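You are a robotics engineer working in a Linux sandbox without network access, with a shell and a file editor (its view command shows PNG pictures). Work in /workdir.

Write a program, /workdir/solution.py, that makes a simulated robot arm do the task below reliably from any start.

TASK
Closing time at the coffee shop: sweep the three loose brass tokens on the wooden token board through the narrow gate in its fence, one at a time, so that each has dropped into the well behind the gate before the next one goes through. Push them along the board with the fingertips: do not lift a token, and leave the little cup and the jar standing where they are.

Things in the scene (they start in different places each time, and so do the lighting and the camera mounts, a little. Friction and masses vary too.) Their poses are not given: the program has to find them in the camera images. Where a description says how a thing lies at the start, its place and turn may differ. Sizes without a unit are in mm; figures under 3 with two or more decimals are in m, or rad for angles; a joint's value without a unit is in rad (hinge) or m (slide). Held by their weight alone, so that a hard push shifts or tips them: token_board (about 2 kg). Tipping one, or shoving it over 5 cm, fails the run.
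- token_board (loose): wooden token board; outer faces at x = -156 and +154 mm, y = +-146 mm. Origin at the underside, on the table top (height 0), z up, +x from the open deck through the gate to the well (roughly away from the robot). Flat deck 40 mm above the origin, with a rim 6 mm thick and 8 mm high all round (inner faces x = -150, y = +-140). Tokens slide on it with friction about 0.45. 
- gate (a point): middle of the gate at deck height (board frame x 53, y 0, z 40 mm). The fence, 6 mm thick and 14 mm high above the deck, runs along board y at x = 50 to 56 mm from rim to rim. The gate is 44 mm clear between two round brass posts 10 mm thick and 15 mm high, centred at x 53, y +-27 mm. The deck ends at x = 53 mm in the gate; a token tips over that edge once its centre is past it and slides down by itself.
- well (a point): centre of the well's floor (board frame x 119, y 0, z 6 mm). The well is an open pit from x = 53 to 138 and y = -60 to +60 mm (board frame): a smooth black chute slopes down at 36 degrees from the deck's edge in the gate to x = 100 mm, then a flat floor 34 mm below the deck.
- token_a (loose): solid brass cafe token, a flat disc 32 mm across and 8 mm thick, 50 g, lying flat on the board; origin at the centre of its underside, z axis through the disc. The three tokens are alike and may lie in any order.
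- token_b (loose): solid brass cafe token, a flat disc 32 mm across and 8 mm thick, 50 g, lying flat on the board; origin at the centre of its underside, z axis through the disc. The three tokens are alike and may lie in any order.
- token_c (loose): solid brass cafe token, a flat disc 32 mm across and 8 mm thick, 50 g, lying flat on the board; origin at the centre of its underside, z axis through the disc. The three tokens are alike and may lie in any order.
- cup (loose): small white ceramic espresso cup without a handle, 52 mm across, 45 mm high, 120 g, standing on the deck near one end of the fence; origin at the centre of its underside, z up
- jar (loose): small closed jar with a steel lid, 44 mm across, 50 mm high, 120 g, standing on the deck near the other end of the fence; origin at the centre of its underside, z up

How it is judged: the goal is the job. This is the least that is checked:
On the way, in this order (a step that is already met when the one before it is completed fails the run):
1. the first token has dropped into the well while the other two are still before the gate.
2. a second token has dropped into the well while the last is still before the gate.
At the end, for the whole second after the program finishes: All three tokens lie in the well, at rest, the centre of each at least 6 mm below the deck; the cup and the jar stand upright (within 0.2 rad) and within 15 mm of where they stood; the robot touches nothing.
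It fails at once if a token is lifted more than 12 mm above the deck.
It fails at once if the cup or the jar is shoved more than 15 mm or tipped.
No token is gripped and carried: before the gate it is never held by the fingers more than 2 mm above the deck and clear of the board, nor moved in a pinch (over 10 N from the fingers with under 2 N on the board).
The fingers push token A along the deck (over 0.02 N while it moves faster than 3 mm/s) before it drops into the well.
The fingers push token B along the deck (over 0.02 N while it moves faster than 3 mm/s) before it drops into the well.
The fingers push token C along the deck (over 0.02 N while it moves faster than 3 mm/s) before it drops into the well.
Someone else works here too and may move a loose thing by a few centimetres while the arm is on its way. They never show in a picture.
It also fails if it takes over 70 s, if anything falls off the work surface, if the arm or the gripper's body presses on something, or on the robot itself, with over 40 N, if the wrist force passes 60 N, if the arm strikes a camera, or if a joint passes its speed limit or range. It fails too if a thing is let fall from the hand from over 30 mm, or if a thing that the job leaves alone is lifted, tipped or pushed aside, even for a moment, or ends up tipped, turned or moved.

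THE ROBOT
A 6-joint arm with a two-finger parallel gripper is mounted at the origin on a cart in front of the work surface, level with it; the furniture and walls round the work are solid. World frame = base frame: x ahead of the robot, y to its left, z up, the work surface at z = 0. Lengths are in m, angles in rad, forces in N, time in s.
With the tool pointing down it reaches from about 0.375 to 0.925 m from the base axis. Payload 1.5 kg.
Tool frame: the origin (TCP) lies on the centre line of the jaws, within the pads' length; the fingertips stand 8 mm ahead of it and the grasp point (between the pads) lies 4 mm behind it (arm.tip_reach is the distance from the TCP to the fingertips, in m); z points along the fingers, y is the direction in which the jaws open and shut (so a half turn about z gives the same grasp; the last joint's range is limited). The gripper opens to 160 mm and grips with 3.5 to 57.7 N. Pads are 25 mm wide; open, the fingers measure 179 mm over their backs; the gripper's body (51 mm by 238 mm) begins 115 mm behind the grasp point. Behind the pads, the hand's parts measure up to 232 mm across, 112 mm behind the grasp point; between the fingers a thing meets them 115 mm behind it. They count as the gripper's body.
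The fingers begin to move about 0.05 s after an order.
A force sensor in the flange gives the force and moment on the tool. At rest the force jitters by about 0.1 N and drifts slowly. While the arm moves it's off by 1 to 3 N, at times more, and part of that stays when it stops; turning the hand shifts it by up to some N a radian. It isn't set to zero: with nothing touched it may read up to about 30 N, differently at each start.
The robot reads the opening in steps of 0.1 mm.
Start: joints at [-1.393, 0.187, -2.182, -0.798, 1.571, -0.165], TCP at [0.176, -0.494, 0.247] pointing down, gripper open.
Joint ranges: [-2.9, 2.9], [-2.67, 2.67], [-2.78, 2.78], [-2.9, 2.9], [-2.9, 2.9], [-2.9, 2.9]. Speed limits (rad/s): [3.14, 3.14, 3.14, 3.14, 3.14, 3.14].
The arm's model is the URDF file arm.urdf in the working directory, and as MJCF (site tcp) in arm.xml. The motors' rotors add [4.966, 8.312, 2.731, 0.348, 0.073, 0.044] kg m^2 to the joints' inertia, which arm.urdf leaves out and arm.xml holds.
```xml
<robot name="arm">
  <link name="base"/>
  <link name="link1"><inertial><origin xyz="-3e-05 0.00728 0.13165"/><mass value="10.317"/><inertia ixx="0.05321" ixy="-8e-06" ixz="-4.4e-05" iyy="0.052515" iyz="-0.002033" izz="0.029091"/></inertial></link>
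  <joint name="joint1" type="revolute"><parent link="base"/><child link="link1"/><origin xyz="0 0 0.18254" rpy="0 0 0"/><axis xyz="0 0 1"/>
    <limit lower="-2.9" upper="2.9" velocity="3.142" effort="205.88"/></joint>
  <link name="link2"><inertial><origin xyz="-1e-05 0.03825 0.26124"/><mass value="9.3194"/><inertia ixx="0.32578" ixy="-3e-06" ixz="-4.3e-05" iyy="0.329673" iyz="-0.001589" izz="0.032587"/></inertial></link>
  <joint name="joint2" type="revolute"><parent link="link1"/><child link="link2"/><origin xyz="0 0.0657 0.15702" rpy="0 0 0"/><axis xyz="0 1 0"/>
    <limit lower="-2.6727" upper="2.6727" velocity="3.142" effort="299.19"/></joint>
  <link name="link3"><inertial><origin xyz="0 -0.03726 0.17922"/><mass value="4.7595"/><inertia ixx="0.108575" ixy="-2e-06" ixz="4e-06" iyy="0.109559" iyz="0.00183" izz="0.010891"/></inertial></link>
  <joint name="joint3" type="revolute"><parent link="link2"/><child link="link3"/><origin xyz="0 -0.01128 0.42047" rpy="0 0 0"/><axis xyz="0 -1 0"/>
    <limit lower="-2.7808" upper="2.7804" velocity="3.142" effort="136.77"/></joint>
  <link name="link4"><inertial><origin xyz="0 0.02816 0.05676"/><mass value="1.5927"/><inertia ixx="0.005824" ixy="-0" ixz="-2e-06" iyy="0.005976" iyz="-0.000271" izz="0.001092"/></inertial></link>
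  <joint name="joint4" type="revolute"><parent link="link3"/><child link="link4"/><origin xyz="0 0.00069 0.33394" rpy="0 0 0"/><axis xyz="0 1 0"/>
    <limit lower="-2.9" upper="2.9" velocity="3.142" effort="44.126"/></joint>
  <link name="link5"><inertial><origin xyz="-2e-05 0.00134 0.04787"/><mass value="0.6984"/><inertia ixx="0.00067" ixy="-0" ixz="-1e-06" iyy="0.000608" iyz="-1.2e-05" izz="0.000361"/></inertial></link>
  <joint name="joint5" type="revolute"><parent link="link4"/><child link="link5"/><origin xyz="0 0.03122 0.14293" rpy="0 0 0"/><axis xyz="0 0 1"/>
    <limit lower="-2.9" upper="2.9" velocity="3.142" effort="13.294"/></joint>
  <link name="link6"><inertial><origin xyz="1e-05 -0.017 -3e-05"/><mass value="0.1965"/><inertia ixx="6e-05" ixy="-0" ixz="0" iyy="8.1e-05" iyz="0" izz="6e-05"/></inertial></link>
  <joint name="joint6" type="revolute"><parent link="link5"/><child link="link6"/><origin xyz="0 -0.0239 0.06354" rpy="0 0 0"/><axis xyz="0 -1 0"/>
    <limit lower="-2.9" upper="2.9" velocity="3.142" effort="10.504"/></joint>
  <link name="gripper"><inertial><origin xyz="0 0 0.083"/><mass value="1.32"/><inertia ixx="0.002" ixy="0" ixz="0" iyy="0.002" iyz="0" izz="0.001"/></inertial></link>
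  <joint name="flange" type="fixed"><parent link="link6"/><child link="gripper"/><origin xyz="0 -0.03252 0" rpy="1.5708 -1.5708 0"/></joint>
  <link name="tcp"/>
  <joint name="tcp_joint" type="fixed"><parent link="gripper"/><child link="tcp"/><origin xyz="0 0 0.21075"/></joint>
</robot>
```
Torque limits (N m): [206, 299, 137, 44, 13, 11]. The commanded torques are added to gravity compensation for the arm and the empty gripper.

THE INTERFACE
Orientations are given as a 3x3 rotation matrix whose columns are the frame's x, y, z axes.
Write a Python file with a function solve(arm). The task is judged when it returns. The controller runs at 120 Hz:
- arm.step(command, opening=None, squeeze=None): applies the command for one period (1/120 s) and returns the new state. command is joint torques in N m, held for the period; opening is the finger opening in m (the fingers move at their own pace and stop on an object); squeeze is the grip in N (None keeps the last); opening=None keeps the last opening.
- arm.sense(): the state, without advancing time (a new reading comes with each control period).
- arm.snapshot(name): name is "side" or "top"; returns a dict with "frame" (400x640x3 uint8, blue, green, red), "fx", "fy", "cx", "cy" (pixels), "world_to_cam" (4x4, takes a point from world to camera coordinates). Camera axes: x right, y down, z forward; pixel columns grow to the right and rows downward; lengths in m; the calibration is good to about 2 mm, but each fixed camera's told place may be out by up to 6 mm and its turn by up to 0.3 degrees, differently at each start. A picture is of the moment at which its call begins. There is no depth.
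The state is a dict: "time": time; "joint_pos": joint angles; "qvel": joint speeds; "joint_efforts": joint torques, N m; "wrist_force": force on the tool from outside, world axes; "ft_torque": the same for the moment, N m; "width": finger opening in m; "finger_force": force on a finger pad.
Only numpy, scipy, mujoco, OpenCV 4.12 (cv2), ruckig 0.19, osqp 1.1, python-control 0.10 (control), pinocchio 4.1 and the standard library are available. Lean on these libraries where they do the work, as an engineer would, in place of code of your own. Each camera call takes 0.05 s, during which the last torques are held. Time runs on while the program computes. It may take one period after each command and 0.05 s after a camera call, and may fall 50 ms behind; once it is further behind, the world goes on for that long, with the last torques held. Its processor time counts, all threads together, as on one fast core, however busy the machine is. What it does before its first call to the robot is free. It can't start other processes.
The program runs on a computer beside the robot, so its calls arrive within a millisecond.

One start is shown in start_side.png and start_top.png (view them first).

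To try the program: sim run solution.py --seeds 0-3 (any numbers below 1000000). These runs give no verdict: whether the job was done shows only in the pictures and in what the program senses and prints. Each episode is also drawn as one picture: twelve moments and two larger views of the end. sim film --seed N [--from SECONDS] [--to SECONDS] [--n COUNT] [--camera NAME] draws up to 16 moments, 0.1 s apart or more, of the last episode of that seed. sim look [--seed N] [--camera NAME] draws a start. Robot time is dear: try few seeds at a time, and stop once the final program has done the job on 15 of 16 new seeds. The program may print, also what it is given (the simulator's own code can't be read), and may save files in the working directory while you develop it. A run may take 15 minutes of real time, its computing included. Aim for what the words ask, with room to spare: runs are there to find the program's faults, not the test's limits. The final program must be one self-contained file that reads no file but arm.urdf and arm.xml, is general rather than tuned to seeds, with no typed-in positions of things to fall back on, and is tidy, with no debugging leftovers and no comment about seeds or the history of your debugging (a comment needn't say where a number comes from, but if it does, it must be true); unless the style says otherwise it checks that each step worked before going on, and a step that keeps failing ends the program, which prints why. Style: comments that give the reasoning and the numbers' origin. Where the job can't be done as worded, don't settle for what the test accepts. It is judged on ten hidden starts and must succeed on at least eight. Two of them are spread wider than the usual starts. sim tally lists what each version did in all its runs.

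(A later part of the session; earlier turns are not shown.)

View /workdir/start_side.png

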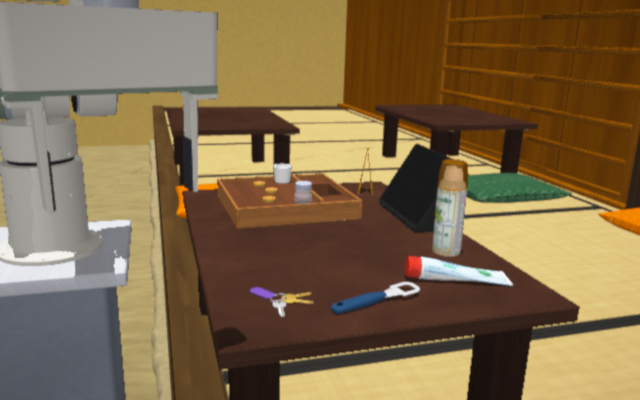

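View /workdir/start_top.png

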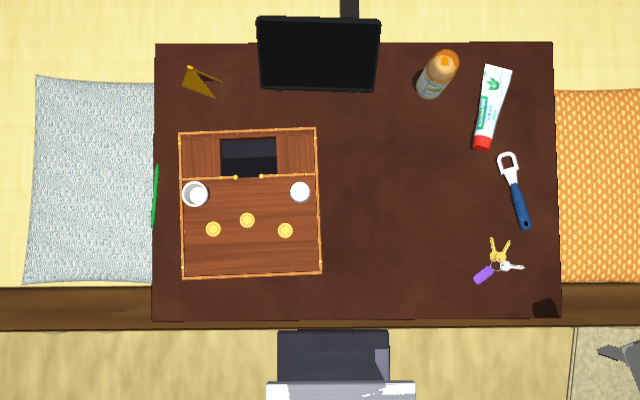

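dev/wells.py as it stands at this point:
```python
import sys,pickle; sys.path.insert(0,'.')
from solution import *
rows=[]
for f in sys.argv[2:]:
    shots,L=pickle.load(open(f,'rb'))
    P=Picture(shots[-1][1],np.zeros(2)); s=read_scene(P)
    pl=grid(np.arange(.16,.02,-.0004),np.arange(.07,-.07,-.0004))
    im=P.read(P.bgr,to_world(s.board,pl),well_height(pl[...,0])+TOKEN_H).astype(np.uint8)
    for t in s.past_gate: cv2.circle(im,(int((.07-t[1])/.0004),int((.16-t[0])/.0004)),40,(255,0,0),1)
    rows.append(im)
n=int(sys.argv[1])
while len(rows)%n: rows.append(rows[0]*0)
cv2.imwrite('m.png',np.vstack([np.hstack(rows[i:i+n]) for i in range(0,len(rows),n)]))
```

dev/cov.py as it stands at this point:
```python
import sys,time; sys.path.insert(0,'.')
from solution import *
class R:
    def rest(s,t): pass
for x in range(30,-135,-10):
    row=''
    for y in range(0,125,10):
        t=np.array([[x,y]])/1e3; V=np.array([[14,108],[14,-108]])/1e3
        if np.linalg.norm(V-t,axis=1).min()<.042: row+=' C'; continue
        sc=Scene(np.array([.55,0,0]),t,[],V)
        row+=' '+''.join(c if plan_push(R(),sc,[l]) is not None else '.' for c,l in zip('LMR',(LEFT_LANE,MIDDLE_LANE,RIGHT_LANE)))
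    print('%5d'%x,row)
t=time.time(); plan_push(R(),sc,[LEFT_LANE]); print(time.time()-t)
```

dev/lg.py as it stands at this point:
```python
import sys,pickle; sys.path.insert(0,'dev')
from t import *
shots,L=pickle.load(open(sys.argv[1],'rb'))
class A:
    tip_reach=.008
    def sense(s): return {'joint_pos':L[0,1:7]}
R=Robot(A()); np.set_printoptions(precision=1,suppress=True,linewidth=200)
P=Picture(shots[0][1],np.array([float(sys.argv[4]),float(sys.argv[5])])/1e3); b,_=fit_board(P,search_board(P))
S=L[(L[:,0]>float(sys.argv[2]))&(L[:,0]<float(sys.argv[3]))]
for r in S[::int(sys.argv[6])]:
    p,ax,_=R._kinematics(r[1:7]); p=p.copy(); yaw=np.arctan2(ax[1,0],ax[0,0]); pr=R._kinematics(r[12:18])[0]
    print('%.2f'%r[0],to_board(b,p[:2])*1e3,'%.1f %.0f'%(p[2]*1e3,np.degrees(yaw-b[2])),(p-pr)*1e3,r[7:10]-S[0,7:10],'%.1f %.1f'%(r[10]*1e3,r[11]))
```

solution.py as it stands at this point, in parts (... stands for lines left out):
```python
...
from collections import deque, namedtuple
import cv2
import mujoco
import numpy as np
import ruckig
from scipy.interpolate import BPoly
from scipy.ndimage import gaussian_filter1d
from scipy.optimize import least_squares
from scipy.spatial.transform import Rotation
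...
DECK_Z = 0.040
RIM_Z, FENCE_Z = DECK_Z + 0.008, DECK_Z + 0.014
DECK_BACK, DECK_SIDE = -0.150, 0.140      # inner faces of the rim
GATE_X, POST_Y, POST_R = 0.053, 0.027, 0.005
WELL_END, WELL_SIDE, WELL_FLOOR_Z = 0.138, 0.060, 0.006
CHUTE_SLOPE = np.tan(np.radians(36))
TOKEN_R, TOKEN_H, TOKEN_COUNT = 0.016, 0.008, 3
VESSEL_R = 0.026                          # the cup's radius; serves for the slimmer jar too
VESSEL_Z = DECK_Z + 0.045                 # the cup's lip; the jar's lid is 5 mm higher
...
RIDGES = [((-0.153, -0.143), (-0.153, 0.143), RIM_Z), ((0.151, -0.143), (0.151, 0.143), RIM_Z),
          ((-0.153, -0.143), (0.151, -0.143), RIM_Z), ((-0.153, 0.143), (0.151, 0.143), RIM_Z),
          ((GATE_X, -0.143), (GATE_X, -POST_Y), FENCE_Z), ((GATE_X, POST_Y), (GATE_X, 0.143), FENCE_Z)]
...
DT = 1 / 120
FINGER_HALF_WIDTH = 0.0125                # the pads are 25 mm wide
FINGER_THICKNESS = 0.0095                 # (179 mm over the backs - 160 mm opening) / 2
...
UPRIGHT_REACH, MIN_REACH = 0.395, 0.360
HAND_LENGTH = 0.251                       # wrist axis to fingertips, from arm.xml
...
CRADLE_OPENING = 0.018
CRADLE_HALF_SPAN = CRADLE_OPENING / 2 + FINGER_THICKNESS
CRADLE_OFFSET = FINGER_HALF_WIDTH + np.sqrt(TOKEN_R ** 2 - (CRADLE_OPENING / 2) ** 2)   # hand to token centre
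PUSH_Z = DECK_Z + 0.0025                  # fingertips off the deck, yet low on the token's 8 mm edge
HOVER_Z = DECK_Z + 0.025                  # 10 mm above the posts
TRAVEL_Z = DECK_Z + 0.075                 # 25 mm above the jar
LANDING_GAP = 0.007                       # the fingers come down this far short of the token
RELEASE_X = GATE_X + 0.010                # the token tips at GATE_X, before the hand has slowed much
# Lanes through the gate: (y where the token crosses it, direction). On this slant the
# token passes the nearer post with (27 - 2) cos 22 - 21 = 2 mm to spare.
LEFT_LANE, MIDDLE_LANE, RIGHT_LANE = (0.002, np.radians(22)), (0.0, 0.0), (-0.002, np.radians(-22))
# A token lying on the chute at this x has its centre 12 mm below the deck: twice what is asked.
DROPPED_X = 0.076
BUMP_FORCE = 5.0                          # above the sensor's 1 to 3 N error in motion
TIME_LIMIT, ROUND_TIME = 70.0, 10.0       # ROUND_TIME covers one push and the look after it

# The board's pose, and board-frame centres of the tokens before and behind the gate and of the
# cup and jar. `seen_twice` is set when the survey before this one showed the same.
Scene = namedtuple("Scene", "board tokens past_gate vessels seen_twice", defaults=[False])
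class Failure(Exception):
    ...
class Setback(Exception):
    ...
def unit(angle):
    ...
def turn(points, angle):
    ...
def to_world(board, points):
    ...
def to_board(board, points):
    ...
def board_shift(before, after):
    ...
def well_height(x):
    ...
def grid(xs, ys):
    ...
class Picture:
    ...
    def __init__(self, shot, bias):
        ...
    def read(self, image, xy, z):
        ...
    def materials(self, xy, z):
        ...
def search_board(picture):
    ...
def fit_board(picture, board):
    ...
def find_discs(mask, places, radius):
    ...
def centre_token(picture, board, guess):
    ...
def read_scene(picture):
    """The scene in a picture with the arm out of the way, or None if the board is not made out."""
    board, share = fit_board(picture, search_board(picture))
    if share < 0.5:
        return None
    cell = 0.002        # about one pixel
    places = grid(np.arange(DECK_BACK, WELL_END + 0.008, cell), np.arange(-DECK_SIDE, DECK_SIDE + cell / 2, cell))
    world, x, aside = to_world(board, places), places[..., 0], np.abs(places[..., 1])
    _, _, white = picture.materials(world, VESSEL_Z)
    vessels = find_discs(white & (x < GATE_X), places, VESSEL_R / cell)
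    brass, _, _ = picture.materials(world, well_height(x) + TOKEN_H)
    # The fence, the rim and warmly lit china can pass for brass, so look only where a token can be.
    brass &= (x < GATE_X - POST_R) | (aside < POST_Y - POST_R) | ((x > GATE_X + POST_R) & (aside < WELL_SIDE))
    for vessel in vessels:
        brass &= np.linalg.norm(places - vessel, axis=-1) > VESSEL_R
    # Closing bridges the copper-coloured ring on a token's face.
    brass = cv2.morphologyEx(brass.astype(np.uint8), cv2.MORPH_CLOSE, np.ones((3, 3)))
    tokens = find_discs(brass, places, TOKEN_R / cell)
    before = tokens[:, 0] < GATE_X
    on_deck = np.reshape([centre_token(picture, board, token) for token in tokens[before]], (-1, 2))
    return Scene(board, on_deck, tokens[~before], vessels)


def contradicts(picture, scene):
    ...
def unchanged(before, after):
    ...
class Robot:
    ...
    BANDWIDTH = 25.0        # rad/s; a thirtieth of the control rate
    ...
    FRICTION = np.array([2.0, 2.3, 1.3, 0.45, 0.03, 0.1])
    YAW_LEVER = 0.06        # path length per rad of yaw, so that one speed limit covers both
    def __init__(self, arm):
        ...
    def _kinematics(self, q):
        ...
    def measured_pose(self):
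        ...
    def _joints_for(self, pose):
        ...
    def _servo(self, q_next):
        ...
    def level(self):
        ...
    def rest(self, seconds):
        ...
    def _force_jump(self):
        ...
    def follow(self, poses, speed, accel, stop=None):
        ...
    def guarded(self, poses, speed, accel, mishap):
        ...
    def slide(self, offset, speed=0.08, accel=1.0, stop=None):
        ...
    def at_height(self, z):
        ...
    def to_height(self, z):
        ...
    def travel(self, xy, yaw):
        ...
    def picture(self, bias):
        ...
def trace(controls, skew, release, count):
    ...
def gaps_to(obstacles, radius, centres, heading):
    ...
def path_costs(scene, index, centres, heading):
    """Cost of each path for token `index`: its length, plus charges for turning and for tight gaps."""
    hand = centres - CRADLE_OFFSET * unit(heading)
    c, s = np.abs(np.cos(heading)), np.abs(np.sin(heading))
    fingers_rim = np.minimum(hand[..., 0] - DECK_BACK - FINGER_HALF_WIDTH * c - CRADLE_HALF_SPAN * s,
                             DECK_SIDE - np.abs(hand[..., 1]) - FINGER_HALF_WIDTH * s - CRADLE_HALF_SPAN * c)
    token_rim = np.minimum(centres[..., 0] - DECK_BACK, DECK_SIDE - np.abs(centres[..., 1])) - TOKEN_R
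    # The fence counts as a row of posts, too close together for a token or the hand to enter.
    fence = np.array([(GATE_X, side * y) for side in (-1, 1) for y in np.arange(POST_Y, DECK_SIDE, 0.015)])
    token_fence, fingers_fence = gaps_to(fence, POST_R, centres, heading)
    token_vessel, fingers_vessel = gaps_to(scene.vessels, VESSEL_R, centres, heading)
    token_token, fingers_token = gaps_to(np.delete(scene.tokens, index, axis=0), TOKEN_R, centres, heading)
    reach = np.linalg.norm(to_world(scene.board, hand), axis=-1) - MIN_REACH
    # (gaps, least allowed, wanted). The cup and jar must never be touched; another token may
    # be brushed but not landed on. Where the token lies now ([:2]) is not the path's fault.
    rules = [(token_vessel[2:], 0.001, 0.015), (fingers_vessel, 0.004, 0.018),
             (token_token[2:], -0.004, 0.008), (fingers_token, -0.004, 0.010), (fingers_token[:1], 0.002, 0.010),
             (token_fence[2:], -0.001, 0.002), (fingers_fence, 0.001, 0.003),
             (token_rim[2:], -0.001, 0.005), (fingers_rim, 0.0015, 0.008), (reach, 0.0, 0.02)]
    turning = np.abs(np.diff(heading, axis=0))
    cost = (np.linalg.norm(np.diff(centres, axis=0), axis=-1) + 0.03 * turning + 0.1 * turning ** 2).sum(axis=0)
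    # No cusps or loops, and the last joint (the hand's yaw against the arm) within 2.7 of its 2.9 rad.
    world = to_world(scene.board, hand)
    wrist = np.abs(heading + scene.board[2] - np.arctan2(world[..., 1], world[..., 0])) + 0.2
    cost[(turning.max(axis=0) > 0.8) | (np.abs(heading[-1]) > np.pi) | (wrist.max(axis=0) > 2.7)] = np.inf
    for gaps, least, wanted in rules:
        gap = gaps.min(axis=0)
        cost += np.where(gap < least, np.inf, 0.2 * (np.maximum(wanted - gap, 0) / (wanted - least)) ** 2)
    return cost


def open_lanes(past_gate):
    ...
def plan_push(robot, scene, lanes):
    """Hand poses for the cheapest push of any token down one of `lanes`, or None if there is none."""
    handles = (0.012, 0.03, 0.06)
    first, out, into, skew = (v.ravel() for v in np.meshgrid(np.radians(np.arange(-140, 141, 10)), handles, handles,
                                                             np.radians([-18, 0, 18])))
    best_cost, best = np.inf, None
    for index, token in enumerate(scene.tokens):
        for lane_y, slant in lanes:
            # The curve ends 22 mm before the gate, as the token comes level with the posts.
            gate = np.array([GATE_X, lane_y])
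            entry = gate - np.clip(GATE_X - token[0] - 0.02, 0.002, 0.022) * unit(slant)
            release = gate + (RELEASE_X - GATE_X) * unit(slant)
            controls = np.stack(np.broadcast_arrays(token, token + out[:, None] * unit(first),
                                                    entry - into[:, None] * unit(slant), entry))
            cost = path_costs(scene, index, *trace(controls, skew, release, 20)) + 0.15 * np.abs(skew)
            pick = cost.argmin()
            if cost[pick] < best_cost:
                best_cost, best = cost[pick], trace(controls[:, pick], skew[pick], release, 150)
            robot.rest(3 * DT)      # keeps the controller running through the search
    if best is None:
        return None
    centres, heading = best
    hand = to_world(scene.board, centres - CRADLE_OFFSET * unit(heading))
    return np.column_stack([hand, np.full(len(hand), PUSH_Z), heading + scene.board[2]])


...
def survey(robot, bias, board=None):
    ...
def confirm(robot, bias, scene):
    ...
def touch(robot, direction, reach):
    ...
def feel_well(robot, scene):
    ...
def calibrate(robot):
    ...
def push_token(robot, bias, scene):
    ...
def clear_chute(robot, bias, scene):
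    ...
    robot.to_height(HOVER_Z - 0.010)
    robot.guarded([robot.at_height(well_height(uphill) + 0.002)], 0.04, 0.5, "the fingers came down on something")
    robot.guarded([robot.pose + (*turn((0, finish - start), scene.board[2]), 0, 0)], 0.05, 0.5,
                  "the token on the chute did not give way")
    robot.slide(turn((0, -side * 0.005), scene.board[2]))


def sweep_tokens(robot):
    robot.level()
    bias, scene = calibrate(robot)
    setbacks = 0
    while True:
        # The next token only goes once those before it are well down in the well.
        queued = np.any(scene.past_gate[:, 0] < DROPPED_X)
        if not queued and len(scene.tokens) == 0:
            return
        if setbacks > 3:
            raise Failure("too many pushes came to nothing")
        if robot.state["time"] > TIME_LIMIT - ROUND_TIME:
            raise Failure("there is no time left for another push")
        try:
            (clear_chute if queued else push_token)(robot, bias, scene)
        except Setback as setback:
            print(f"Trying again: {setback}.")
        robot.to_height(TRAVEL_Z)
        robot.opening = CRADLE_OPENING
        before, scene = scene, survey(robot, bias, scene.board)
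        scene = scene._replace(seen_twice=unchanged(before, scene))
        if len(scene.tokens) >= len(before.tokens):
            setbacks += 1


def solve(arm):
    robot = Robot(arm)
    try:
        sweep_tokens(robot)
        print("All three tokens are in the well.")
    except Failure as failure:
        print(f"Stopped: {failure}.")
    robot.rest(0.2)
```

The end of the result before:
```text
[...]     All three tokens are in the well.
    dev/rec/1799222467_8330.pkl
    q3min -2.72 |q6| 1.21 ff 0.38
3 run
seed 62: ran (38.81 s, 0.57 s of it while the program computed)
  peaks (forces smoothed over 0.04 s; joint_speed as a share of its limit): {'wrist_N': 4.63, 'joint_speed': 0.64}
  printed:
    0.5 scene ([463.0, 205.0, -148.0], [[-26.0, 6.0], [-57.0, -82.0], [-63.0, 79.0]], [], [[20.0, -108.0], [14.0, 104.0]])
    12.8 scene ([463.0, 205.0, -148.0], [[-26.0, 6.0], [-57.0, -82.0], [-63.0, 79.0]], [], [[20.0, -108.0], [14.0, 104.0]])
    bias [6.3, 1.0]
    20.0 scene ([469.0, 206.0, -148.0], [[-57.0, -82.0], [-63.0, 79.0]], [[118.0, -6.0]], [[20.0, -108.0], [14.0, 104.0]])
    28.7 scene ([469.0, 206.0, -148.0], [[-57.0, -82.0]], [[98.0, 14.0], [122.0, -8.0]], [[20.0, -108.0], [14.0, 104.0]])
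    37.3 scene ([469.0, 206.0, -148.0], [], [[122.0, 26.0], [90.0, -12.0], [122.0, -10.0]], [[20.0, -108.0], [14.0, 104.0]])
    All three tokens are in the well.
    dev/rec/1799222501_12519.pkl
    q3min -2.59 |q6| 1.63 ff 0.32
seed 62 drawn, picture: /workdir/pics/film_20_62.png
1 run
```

```bash
cd /workdir; python3 - <<'E'
s=open('solution.py').read()
a=s.index("            # The curve ends 22 mm before"); b=s.index("            cost = path_costs")
s=s[:a]+'''            # The curve joins the lane before the token's front comes level with the posts;
            # for a token that is nearly there, halfway to the release.
            entry_x = max(GATE_X - POST_R - TOKEN_R, (token[0] + RELEASE_X) / 2)
            entry, release = (np.array([x, lane_y + (x - GATE_X) * np.tan(slant)]) for x in (entry_x, RELEASE_X))
            scale = min(1, np.linalg.norm(entry - token) / 0.04)    # long handles would loop a short curve
            controls = np.stack(np.broadcast_arrays(token, token + scale * out[:, None] * unit(first),
                                                    entry - scale * into[:, None] * unit(slant), entry))
'''+s[b:]
s=s.replace("RELEASE_X = GATE_X + 0.010 ","RELEASE_X = GATE_X + 0.009 ")
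s=s.replace("    before = tokens[:, 0] < GATE_X\n","    before = tokens[:, 0] < GATE_X + 0.004      # one that teeters on the edge still needs a push\n")
s=s.replace("# A token lying on the chute at this x has its centre 12 mm below the deck: twice what is asked.","# A token on the chute whose face is seen at this x has its centre 10 mm below the deck; 6 are asked.")
s=s.replace('''    # No cusps or loops, and the last joint (the hand's yaw against the arm) within 2.7 of its 2.9 rad.
''','''    # No cusps or loops, and the last joint within 2.7 of its 2.9 rad. That joint is the hand's
    # yaw against the arm, whose plane lies up to 0.25 rad off the bearing of the hand.
''').replace("world[..., 0])) + 0.2\n","world[..., 0])) + 0.25\n")
open('solution.py','w').write(s)
E
sed -i 's/range(30,-135,-10)/[56,50,40,*range(30,-135,-10)]/' dev/cov.py; python3 dev/cov.py; python3 -m pyflakes solution.py 2>&1 | head; awk 'length>120' solution.py
```

```text
   56  .M. ... ... ... ... ... ... ... ... ... ... ... ...
   50  LMR ... ... ... ... ... ... ... ... C C C C
   40  LMR LMR ... ... ... ... ... ... C C C C C
   30  LMR LMR LMR LMR ... ... ... C C C C C C
   20  LMR LMR LMR LMR LMR ... ... C C C C C C
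   10  LMR LMR LMR LMR LMR LMR ... C C C C C C
    0  LMR LMR LMR LMR LMR LMR LM. C C C C C C
  -10  LMR LMR LMR LMR LMR LMR LMR ... C C C C C
  -20  LMR LMR LMR LMR LMR LMR LMR LMR ... C C C C
  -30  LMR LMR LMR LMR LMR LMR LMR LMR LMR LMR ... ... ...
  -40  LMR LMR LMR LMR LMR LMR LMR LMR LMR LMR LMR ... ...
  -50  LMR LMR LMR LMR LMR LMR LMR LMR LMR LMR LMR L.. ...
  -60  LMR LMR LMR LMR LMR LMR LMR LMR LMR LMR LMR LMR ...
  -70  LMR LMR LMR LMR LMR LMR LMR LMR LMR LMR LMR LMR ...
  -80  LMR LMR LMR LMR LMR LMR LMR LMR LMR LMR LMR LMR ...
  -90  LMR LMR LMR LMR LMR LMR LMR LMR LMR LMR LMR LMR ..R
 -100  LMR LMR LMR LMR LMR LMR LMR LMR LMR LMR LMR LMR ..R
 -110  LMR LMR LMR LMR LMR LMR LMR LMR LMR LMR LMR .MR ...
 -120  LMR LMR LMR LMR LMR LMR LMR LMR LMR LMR ... ... ...
 -130  ... ... ... ... ... ... ... ... ... L.. ... ... ...
0.015299320220947266
```

```bash
cd /workdir; python3 - <<'E'
s=open('solution.py').read()
s=s.replace('''def sweep_tokens(robot):
    robot.level()
    bias, scene = calibrate(robot)
    setbacks = 0
''','''def sweep_tokens(robot):
    """Does the job; returns the scene before the first push and after the last."""
    robot.level()
    bias, first = calibrate(robot)
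    scene, setbacks = first, 0
''').replace('''len(scene.tokens) == 0:
            return
''','''len(scene.tokens) == 0:
            return first, scene
''').replace('''        sweep_tokens(robot)
        print("All three tokens are in the well.")
''','''        first, last = sweep_tokens(robot)
        depth = DECK_Z - well_height(last.past_gate[:, 0].min()) - TOKEN_H / 2
        before, after = (to_world(scene.board, scene.vessels) for scene in (first, last))
        moved = np.linalg.norm(before[:, None] - after, axis=-1).min(axis=1).max()
        print(f"The deck is clear. {len(last.past_gate)} tokens are seen in the well, the highest about "
              f"{1000 * depth:.0f} mm below the deck. The cup and jar are within {1000 * moved:.0f} mm "
              f"of where they stood, the board within {1000 * board_shift(first.board, last.board):.0f} mm.")
''')
open('solution.py','w').write(s)
E
sim run solution.py --seeds 1000-1007
```

```text
seed 1000: ran (35.31 s)
  peaks (forces smoothed over 0.04 s; joint_speed as a share of its limit): {'wrist_N': 4.48, 'joint_speed': 0.6}
  printed:
    The deck is clear. 3 tokens are seen in the well, the highest about 21 mm below the deck. The cup and jar are within 0 mm of where they stood, the board within 0 mm.
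seed 1001: ran (36.97 s)
  peaks (forces smoothed over 0.04 s; joint_speed as a share of its limit): {'wrist_N': 4.21, 'joint_speed': 0.57}
  printed:
    The deck is clear. 3 tokens are seen in the well, the highest about 21 mm below the deck. The cup and jar are within 0 mm of where they stood, the board within 0 mm.
seed 1002: ran (36.18 s)
  peaks (forces smoothed over 0.04 s; joint_speed as a share of its limit): {'wrist_N': 5.48, 'joint_speed': 0.48}
  printed:
    The deck is clear. 3 tokens are seen in the well, the highest about 23 mm below the deck. The cup and jar are within 2 mm of where they stood, the board within 0 mm.
seed 1003: ran (35.76 s, 0.05 s of it while the program computed)
  peaks (forces smoothed over 0.04 s; joint_speed as a share of its limit): {'wrist_N': 4.4, 'joint_speed': 0.49}
  printed:
    The deck is clear. 3 tokens are seen in the well, the highest about 23 mm below the deck. The cup and jar are within 0 mm of where they stood, the board within 0 mm.
seed 1004: ran (36.34 s)
  peaks (forces smoothed over 0.04 s; joint_speed as a share of its limit): {'wrist_N': 6.01, 'joint_speed': 0.56}
  printed:
    The deck is clear. 3 tokens are seen in the well, the highest about 23 mm below the deck. The cup and jar are within 0 mm of where they stood, the board within 0 mm.
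seed 1005: ran (36.83 s)
  peaks (forces smoothed over 0.04 s; joint_speed as a share of its limit): {'wrist_N': 6.44, 'joint_speed': 0.56}
  printed:
    The deck is clear. 3 tokens are seen in the well, the highest about 23 mm below the deck. The cup and jar are within 0 mm of where they stood, the board within 0 mm.
seed 1006: ran (36.0 s, 0.05 s of it while the program computed)
  peaks (forces smoothed over 0.04 s; joint_speed as a share of its limit): {'wrist_N': 4.38, 'joint_speed': 0.6}
  printed:
    The deck is clear. 3 tokens are seen in the well, the highest about 26 mm below the deck. The cup and jar are within 0 mm of where they stood, the board within 0 mm.
seed 1007: ran (35.95 s, 0.05 s of it while the program computed)
  peaks (forces smoothed over 0.04 s; joint_speed as a share of its limit): {'wrist_N': 5.22, 'joint_speed': 0.62}
  printed:
    The deck is clear. 3 tokens are seen in the well, the highest about 24 mm below the deck. The cup and jar are within 0 mm of where they stood, the board within 0 mm.
seed 1000 drawn, picture: /workdir/pics/film_28_1000.png
seed 1001 drawn, picture: /workdir/pics/film_28_1001.png
seed 1002 drawn, picture: /workdir/pics/film_28_1002.png
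seed 1003 drawn, picture: /workdir/pics/film_28_1003.png
seed 1004 drawn, picture: /workdir/pics/film_28_1004.png
seed 1005 drawn, picture: /workdir/pics/film_28_1005.png
seed 1006 drawn, picture: /workdir/pics/film_28_1006.png
seed 1007 drawn, picture: /workdir/pics/film_28_1007.png
8 run
```

```bash
cd /workdir; sim run solution.py --seeds 1008-1015 | grep -v 'printed:'; python3 - <<'E'
import cv2,glob,numpy as np
t=[cv2.imread(sorted(glob.glob(f'pics/film_*_{s}.png'))[-1])[740:1080,100:500] for s in range(1000,1016)]
cv2.imwrite('m.png',np.vstack([np.hstack(t[i:i+4]) for i in range(0,16,4)]))
E
```

View /workdir/m.png

```text
seed 1008: ran (58.83 s)
  peaks (forces smoothed over 0.04 s; joint_speed as a share of its limit): {'wrist_N': 6.78, 'joint_speed': 0.58}
    Trying again: a wall of the well was not where it was seen.
    Trying again: a wall of the well was not where it was seen.
    Stopped: the board, its tokens, the cup and the jar cannot all be made out.
seed 1009: ran (35.76 s)
  peaks (forces smoothed over 0.04 s; joint_speed as a share of its limit): {'wrist_N': 5.28, 'joint_speed': 0.57}
    The deck is clear. 3 tokens are seen in the well, the highest about 21 mm below the deck. The cup and jar are within 0 mm of where they stood, the board within 0 mm.
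seed 1010: ran (36.53 s, 0.05 s of it while the program computed)
  peaks (forces smoothed over 0.04 s; joint_speed as a share of its limit): {'wrist_N': 5.16, 'joint_speed': 0.45}
    The deck is clear. 3 tokens are seen in the well, the highest about 21 mm below the deck. The cup and jar are within 0 mm of where they stood, the board within 0 mm.
seed 1011: ran (36.23 s, 0.05 s of it while the program computed)
  peaks (forces smoothed over 0.04 s; joint_speed as a share of its limit): {'wrist_N': 4.42, 'joint_speed': 0.64}
    The deck is clear. 3 tokens are seen in the well, the highest about 26 mm below the deck. The cup and jar are within 0 mm of where they stood, the board within 0 mm.
seed 1012: ran (36.08 s)
  peaks (forces smoothed over 0.04 s; joint_speed as a share of its limit): {'wrist_N': 5.72, 'joint_speed': 0.58}
    The deck is clear. 3 tokens are seen in the well, the highest about 23 mm below the deck. The cup and jar are within 2 mm of where they stood, the board within 0 mm.
seed 1013: ran (35.95 s)
  peaks (forces smoothed over 0.04 s; joint_speed as a share of its limit): {'wrist_N': 6.21, 'joint_speed': 0.48}
    The deck is clear. 3 tokens are seen in the well, the highest about 23 mm below the deck. The cup and jar are within 0 mm of where they stood, the board within 0 mm.
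seed 1014: ran (36.36 s)
  peaks (forces smoothed over 0.04 s; joint_speed as a share of its limit): {'wrist_N': 4.3, 'joint_speed': 0.58}
    The deck is clear. 3 tokens are seen in the well, the highest about 26 mm below the deck. The cup and jar are within 0 mm of where they stood, the board within 0 mm.
seed 1015: ran (36.23 s)
  peaks (forces smoothed over 0.04 s; joint_speed as a share of its limit): {'wrist_N': 4.8, 'joint_speed': 0.58}
    The deck is clear. 3 tokens are seen in the well, the highest about 23 mm below the deck. The cup and jar are within 0 mm of where they stood, the board within 0 mm.
seed 1008 drawn, picture: /workdir/pics/film_36_1008.png
seed 1009 drawn, picture: /workdir/pics/film_36_1009.png
seed 1010 drawn, picture: /workdir/pics/film_36_1010.png
seed 1011 drawn, picture: /workdir/pics/film_36_1011.png
seed 1012 drawn, picture: /workdir/pics/film_36_1012.png
seed 1013 drawn, picture: /workdir/pics/film_36_1013.png
seed 1014 drawn, picture: /workdir/pics/film_36_1014.png
seed 1015 drawn, picture: /workdir/pics/film_36_1015.png
8 run
```

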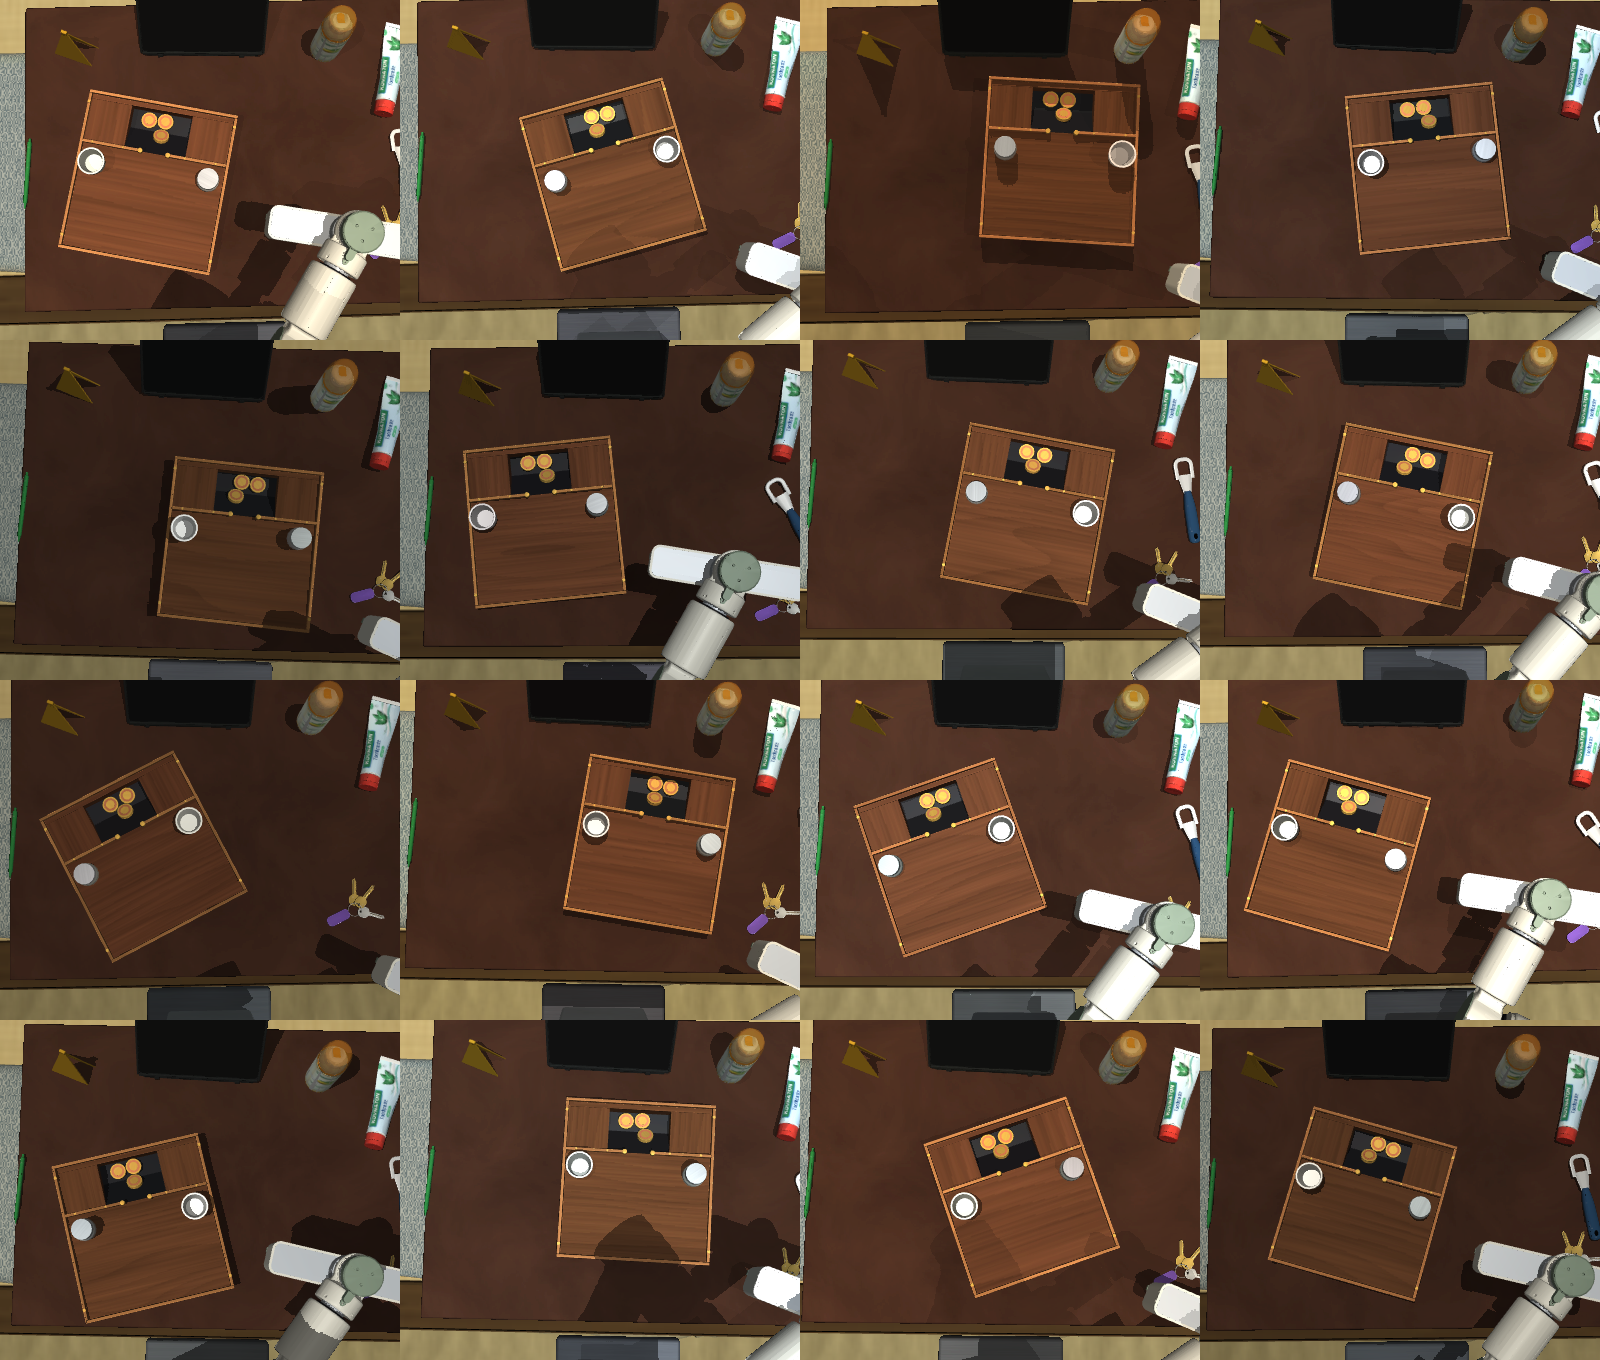

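```bash
cd /workdir; cat solution.py dev/wrap.py > dev/t.py; sim run dev/t.py --seeds 1008; f=$(ls -t dev/rec/*.pkl | head -1); sed -i "s/return {'joint_pos':L\[0,1:7\]}/return {'joint_pos':L[0,1:7],'wrist_force':np.zeros(3)}/" dev/lg.py; python3 dev/lg.py $f 4.5 11.5 0 0 8; python3 dev/wells.py 1 $f
```

View /workdir/m.png

```text
seed 1008: ran (37.78 s, 0.55 s of it while the program computed)
  peaks (forces smoothed over 0.04 s; joint_speed as a share of its limit): {'wrist_N': 4.91, 'joint_speed': 0.59}
  printed:
    0.5 scene ([531.0, 115.0, 340.0], [[-69.0, -5.0], [-51.0, 77.0], [-86.0, -76.0]], [], [[14.0, -106.0], [14.0, 110.0]])
    12.4 scene ([531.0, 115.0, 341.0], [[-69.0, -4.0], [-51.0, 77.0], [-86.0, -76.0]], [], [[14.0, -106.0], [14.0, 110.0]])
    bias [-6.4, 0.7]
    20.1 scene ([524.0, 115.0, 341.0], [[-51.0, 77.0], [-86.0, -76.0]], [[116.0, 6.0]], [[14.0, -106.0], [14.0, 110.0]])
    28.0 scene ([524.0, 115.0, 341.0], [[-86.0, -76.0]], [[122.0, -26.0], [120.0, 10.0]], [[14.0, -106.0], [14.0, 110.0]])
    36.3 scene ([524.0, 115.0, 341.0], [], [[122.0, -28.0], [94.0, -8.0], [122.0, 12.0]], [[14.0, -106.0], [14.0, 110.0]])
    The deck is clear. 3 tokens are seen in the well, the highest about 26 mm below the deck. The cup and jar are within 0 mm of where they stood, the board within 0 mm.
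    dev/rec/1799222744_12304.pkl
    q3min -2.69 |q6| 1.34 ff 0.34
seed 1008 drawn, picture: /workdir/pics/film_37_1008.png
1 run
4.51 [105.   -0.1] 31.1 0 [ 0.  -0.1  0.1] [0. 0. 0.] 60.0 0.0
4.58 [104.9  -0.1] 31.0 0 [-0.1 -0.1 -0. ] [-0.4 -0.3  0.3] 60.0 0.0
4.64 [105.5  -0.1] 31.3 0 [ 0.2 -0.1  0.3] [-0.1 -0.2  0.4] 60.0 0.0
4.71 [106.5  -0.4] 31.1 0 [ 0.4 -0.3  0.1] [0.4 0.3 0.2] 60.0 0.0
4.78 [107.4  -0.5] 31.1 0 [ 0.3 -0.4  0.1] [-0.  -0.  -0.5] 60.0 0.0
4.84 [108.5  -0.5] 31.1 0 [ 0.3 -0.4  0.1] [ 0.2 -0.  -0.1] 60.0 0.0
4.91 [109.3  -0.3] 30.9 0 [ 0.1 -0.3 -0.1] [-0.4 -0.1  0. ] 60.0 0.0
4.97 [110.3  -0.2] 31.0 0 [ 0.1 -0.2 -0. ] [-1.1  0.6 -0.5] 60.0 0.0
5.04 [111.4  -0.2] 31.1 0 [ 0.2 -0.1  0.1] [-0.6 -0.2  0.1] 60.0 0.0
5.11 [112.3  -0.1] 31.0 0 [ 0.1 -0.   0. ] [-0.7  0.2 -0.1] 60.0 0.0
5.17 [113.3  -0. ] 31.0 0 [ 0. -0. -0.] [-0.3 -0.2  0.1] 60.0 0.0
5.24 [114.3  -0. ] 31.0 0 [ 0.1 -0.   0. ] [-0.2 -0.3  0.1] 60.0 0.0
5.31 [115.3   0. ] 31.0 0 [0. 0. 0.] [-0.2 -0.5  0.4] 60.0 0.0
5.38 [116.3   0. ] 31.0 0 [-0.  0.  0.] [-0.3  0.3 -0.3] 60.0 0.0
5.44 [117.3   0.1] 31.1 0 [0.1 0.1 0.1] [-0.7 -0.4 -0.3] 60.0 0.0
5.51 [118.3   0. ] 31.0 0 [ 0.  0. -0.] [-0.5 -0.5 -0.2] 60.0 0.0
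5.58 [119.3   0.1] 31.0 0 [-0.   0.1 -0. ] [-0.9  0.1  0.2] 60.0 0.0
5.64 [119.7   0.1] 30.8 -0 [-0.3 -0.  -0.2] [-5.7 -1.   4.1] 59.9 2.7
5.71 [119.7   0.1] 30.8 -0 [-0.3 -0.  -0.2] [-5.1 -0.8  3.1] 59.9 2.1
5.78 [119.7   0.1] 30.8 -0 [-0.3 -0.  -0.2] [-4.7 -0.5  2.5] 59.9 1.9
5.84 [119.3   0.3] 30.9 -0 [ 0.3  0.4 -0.1] [-0.   0.2 -0.2] 60.0 0.0
5.91 [116.6   0.5] 30.8 -0 [-0.3  0.4 -0.2] [-2.3  0.1  1. ] 60.0 0.0
5.97 [116.    0.5] 30.7 -0 [-0.2  0.5 -0.3] [-0.9 -0.1 -0.2] 60.0 0.0
6.04 [116.4   0.4] 31.0 -0 [0.2 0.5 0. ] [-0.6 -0.2  0.3] 60.0 0.0
6.11 [116.2   0.4] 30.9 -0 [ 0.1  0.5 -0.1] [-0.8  0.2 -0. ] 60.0 0.0
6.17 [116.2   0.4] 30.9 -0 [ 0.   0.4 -0.1] [-0.3 -0.2  0.1] 60.0 0.0
6.24 [116.2   0.2] 31.0 -0 [ 0.1  0.3 -0. ] [-0.4  0.2  0. ] 60.0 0.0
6.31 [116.1   0.3] 30.9 -0 [ 0.1  0.1 -0.1] [-0.2 -0.   0.1] 60.0 0.0
6.38 [115.9   0.6] 30.8 -0 [-0.  -0.4 -0.2] [-0.1  0.1  0.3] 60.0 0.0
6.44 [115.8   1.9] 30.8 0 [-0.1 -0.2 -0.2] [-0.1  0.1  0.2] 60.0 0.0
6.51 [115.9   2.9] 30.9 0 [-0.1 -0.1 -0.1] [ 0.2  0.4 -0.5] 60.0 0.0
6.58 [115.9   3.8] 30.9 0 [-0.1 -0.3 -0.1] [ 0.   0.1 -0.4] 60.0 0.0
6.64 [115.9   5. ] 30.9 0 [-0.1 -0.  -0.1] [ 0.7  0.2 -0.7] 60.0 0.0
6.71 [116.   6.] 31.0 0 [-0.  0. -0.] [ 0.3 -0.6 -0.1] 60.0 0.0
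6.78 [115.9   7. ] 30.9 0 [-0.1 -0.  -0.1] [-0.4  0.1 -0. ] 60.0 0.0
6.84 [115.9   8.1] 30.9 0 [-0.1  0.1 -0.1] [-0.1  0.1 -0.2] 60.0 0.0
6.91 [116.   9.] 31.0 0 [-0.  0.  0.] [0.5 0.1 0. ] 60.0 0.0
6.97 [116.  10.] 31.0 0 [0. 0. 0.] [0.5 0.  0.1] 60.0 0.0
7.04 [116.   11.1] 31.0 0 [-0.   0.1  0. ] [ 0.1  0.5 -0.3] 60.0 0.0
7.11 [116.   12.1] 31.0 0 [-0.   0.1 -0. ] [-0.1  0.2 -0.9] 60.0 0.0
7.17 [116.  13.] 31.0 -0 [0. 0. 0.] [ 0.  -0.1 -0. ] 60.0 0.0
7.24 [116.   14.2] 31.0 0 [-0.   0.1  0. ] [ 0.2 -1.  -0.4] 60.0 0.0
7.31 [116.   15.1] 30.9 -0 [-0.1  0.  -0.1] [-0.2 -0.5  0. ] 60.0 0.0
7.38 [116.  16.] 31.0 -0 [-0.  0. -0.] [-0.2 -0.6 -0.7] 60.0 0.0
7.44 [116.1  17.2] 31.0 0 [0.  0.2 0. ] [-0.1 -0.1 -0. ] 60.0 0.0
7.51 [116.   18.1] 31.0 0 [-0.   0.1 -0. ] [ 0.2 -0.8 -0.6] 60.0 0.0
7.58 [116.   19.1] 30.9 -0 [-0.   0.  -0.1] [ 0.6 -1.3 -0.3] 60.0 0.0
7.64 [116.   20.1] 31.0 0 [0.  0.1 0. ] [ 0.  -0.7 -0.4] 60.0 0.0
7.71 [116.1  21.1] 31.0 0 [0.  0.1 0. ] [-0.2 -0.6 -0.1] 60.0 0.0
7.78 [116.   22.1] 31.0 0 [-0.1  0.1 -0. ] [ 0.2 -1.1  0.4] 60.0 0.0
7.84 [116.   23.1] 31.0 -0 [-0.   0.1 -0. ] [-0.3 -0.2  0. ] 60.0 0.0
7.91 [116.   23.1] 31.1 -0 [ 0.3 -0.9  0.1] [ 0.6 -1.3  0.2] 59.9 0.8
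7.97 [116.   23.1] 31.2 -0 [ 0.6 -1.8  0.2] [ 1.6 -2.6  0.5] 59.9 1.5
8.04 [116.   23.2] 31.3 -0 [ 0.6 -1.9  0.3] [ 1.8 -2.4  0.3] 59.9 1.6
8.11 [115.9  23.2] 31.2 -0 [ 0.6 -1.9  0.2] [ 0.8 -2.   1. ] 59.9 1.0
8.18 [115.9  23.2] 31.3 -0 [ 0.5 -1.6  0.3] [ 1.4 -2.4  0.7] 59.9 1.3
8.24 [115.9  23.2] 31.1 -0 [-0.2  0.1  0.1] [-0.1  0.5 -0.4] 59.9 0.0
8.31 [115.8  21.7] 31.0 -0 [-0.3  0.2 -0. ] [ 0.3 -1.1  0.3] 59.9 0.0
8.38 [116.1  22.5] 31.1 -0 [-0.4  1.2  0.1] [0.6 0.1 0.6] 60.0 0.0
8.44 [116.  23.] 31.0 -0 [-0.6  1.7  0. ] [0.3 0.6 0.4] 60.0 0.0
8.51 [116.   22.2] 31.0 -0 [-0.3  0.9  0. ] [ 0.3 -1.   0.1] 60.0 0.0
8.57 [116.2  22.3] 31.2 -0 [-0.4  1.7  0.2] [-0.1  1.3  0.3] 60.0 0.0
8.64 [116.5  18.7] 31.4 0 [-0.1  1.7  0.4] [-1.4  1.6 -0.4] 60.0 0.0
8.71 [116.4  11.3] 31.4 -0 [ 0.6 -0.4  0.4] [ 0.6 -1.3  0.1] 60.0 0.0
8.78 [116.3   7.2] 31.1 0 [-0.   0.8  0.1] [0.2 0.1 0.1] 60.0 0.0
8.84 [116.3   2.6] 31.1 0 [-0.2  1.5  0.1] [-0.2  0.3 -0.5] 60.0 0.0
8.91 [116.2  -4.2] 31.2 -0 [0.2 0.  0.2] [-0.3 -1.  -0.4] 60.0 0.0
8.97 [116.1  -8.8] 31.0 -0 [ 0.1  0.  -0. ] [ 0.1 -1.6 -0.3] 60.0 0.0
9.04 [116.1 -10.4] 31.0 0 [0.  0.3 0. ] [ 0.1 -1.  -0.1] 60.0 0.0
9.11 [116.2  -9.5] 31.0 0 [-0.3  1.1  0. ] [-0.1  1.4 -0.2] 60.0 0.0
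9.18 [116.  -10.2] 31.0 0 [-0.2  0.4 -0. ] [-0.4 -0.4 -0.3] 60.0 0.0
9.24 [115.9 -11. ] 31.0 -0 [ 0.  -0.3  0. ] [-0.5 -0.6  0. ] 60.0 0.0
9.31 [116.  -10.5] 31.0 0 [-0.2  0.4  0. ] [-0.7  0.5 -0.1] 60.0 0.0
9.38 [116. -12.] 31.0 -0 [ 0.  -0.2  0. ] [-1.  -0.3 -0. ] 60.0 0.0
9.44 [116.1 -13.6] 31.2 -0 [ 0.3 -0.7  0.2] [-0.1 -0.2 -0. ] 60.0 0.0
9.51 [116.1 -13.7] 31.1 0 [0.1 0.2 0.1] [-0.6  0.8  0.3] 60.0 0.0
9.57 [116.1 -15. ] 31.1 0 [ 0.1 -0.1  0.1] [-0.2  0.3  0.3] 60.0 0.0
9.64 [116.1 -16.3] 31.1 -0 [ 0.2 -0.4  0.1] [-0.4 -0.2  0.4] 60.0 0.0
9.71 [116.  -16.7] 31.0 0 [-0.   0.1  0. ] [-0.7  0.9  0.2] 60.0 0.0
9.78 [116.1 -17.6] 31.0 -0 [-0.   0.3 -0. ] [-1.   1.4  0.7] 59.9 0.5
9.84 [116.1 -17.6] 31.0 -0 [-0.1  0.6  0. ] [-2.8  1.8  1.6] 59.9 1.2
9.91 [116.1 -17.6] 31.0 -0 [-0.1  0.6 -0. ] [-2.1  1.   1.1] 59.9 0.7
9.97 [116.1 -17.6] 31.0 -0 [-0.   0.4 -0. ] [-1.9  1.1  1.1] 59.9 0.9
10.04 [116.1 -17.1] 30.9 0 [ 0.3 -0.8 -0.1] [-0.1 -1.9  0. ] 59.9 0.0
10.11 [115.9 -14.1] 30.7 0 [-0.2  0.3 -0.3] [-0.2  0.7  0.3] 60.0 0.0
10.18 [115.9 -14.4] 30.6 0 [-0.  -0.2 -0.4] [ 0.2 -0.1 -0.2] 60.0 0.0
10.24 [115.9 -15.4] 30.8 0 [ 0.3 -1.1 -0.2] [ 0.6 -0.1  0.7] 60.0 0.0
10.31 [115.9 -14.3] 30.7 0 [-0.  -0.2 -0.3] [-0.3  0.6  0.9] 60.0 0.0
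10.38 [115.6 -14.7] 31.1 0 [-0.2 -0.6 -0.8] [ 0.7  0.1 -1.1] 60.0 0.0
10.44 [114.5 -14.7] 37.1 0 [-1.2 -1.  -1.7] [-0.1 -0.1 -4.2] 60.0 0.0
10.51 [116.3 -14.6] 54.8 0 [ 0.4 -0.3  0.6] [-0.   1.9 -1.2] 60.0 0.0
10.57 [117.6 -14.9] 78.5 0 [ 1.7 -0.1  2.4] [0.8 0.6 0.9] 60.0 0.0
10.64 [117.3 -14.7] 99.0 0 [ 1.4 -0.   2.2] [-0.5  1.4  3.5] 60.0 0.0
10.71 [116.2 -14.3] 110.3 0 [0.2 0.  0.3] [-0.6  1.1  3.9] 60.0 0.0
10.78 [115.  -14.2] 113.2 0 [-1.  -0.3 -1.4] [-0.3  0.2  1.2] 60.0 0.0
10.84 [114.4 -14.1] 112.8 0 [-1.5 -0.4 -2.2] [-0.3  0.5 -1.1] 60.0 0.0
10.91 [115.2 -14.3] 114.2 0 [-0.7 -0.2 -0.8] [0.  0.6 0.7] 59.2 0.0
10.97 [115.  -15.7] 115.4 -0 [0.2 1.4 0.4] [1.8 4.1 0.4] 50.4 0.0
11.04 [109.5 -24.2] 114.9 -1 [-0.2  0.5 -0.1] [ 0.6  1.5 -2.2] 38.0 0.0
11.11 [100.9 -38.4] 115.0 -2 [ 0.  -0.5  0. ] [ 1.4  1.2 -0.6] 25.1 0.0
11.18 [ 88.7 -56.2] 115.4 -4 [0.3 0.4 0.4] [2.5 2.6 0.9] 19.8 0.0
11.24 [ 70.8 -79.7] 115.1 -6 [ 0.1 -0.   0.1] [0.3 1.9 1.5] 18.4 0.0
11.31 [  48.  -106.8] 115.1 -8 [-0.  -0.8  0.1] [3.2 2.  1.1] 18.1 0.0
11.38 [  22.9 -133.1] 115.2 -10 [ 0.1 -0.6  0.2] [ 0.5  2.3 -0.4] 18.0 0.0
11.44 [  -3.8 -157. ] 115.1 -13 [0.  0.2 0.1] [ 2.   1.7 -0.9] 18.0 0.0
```

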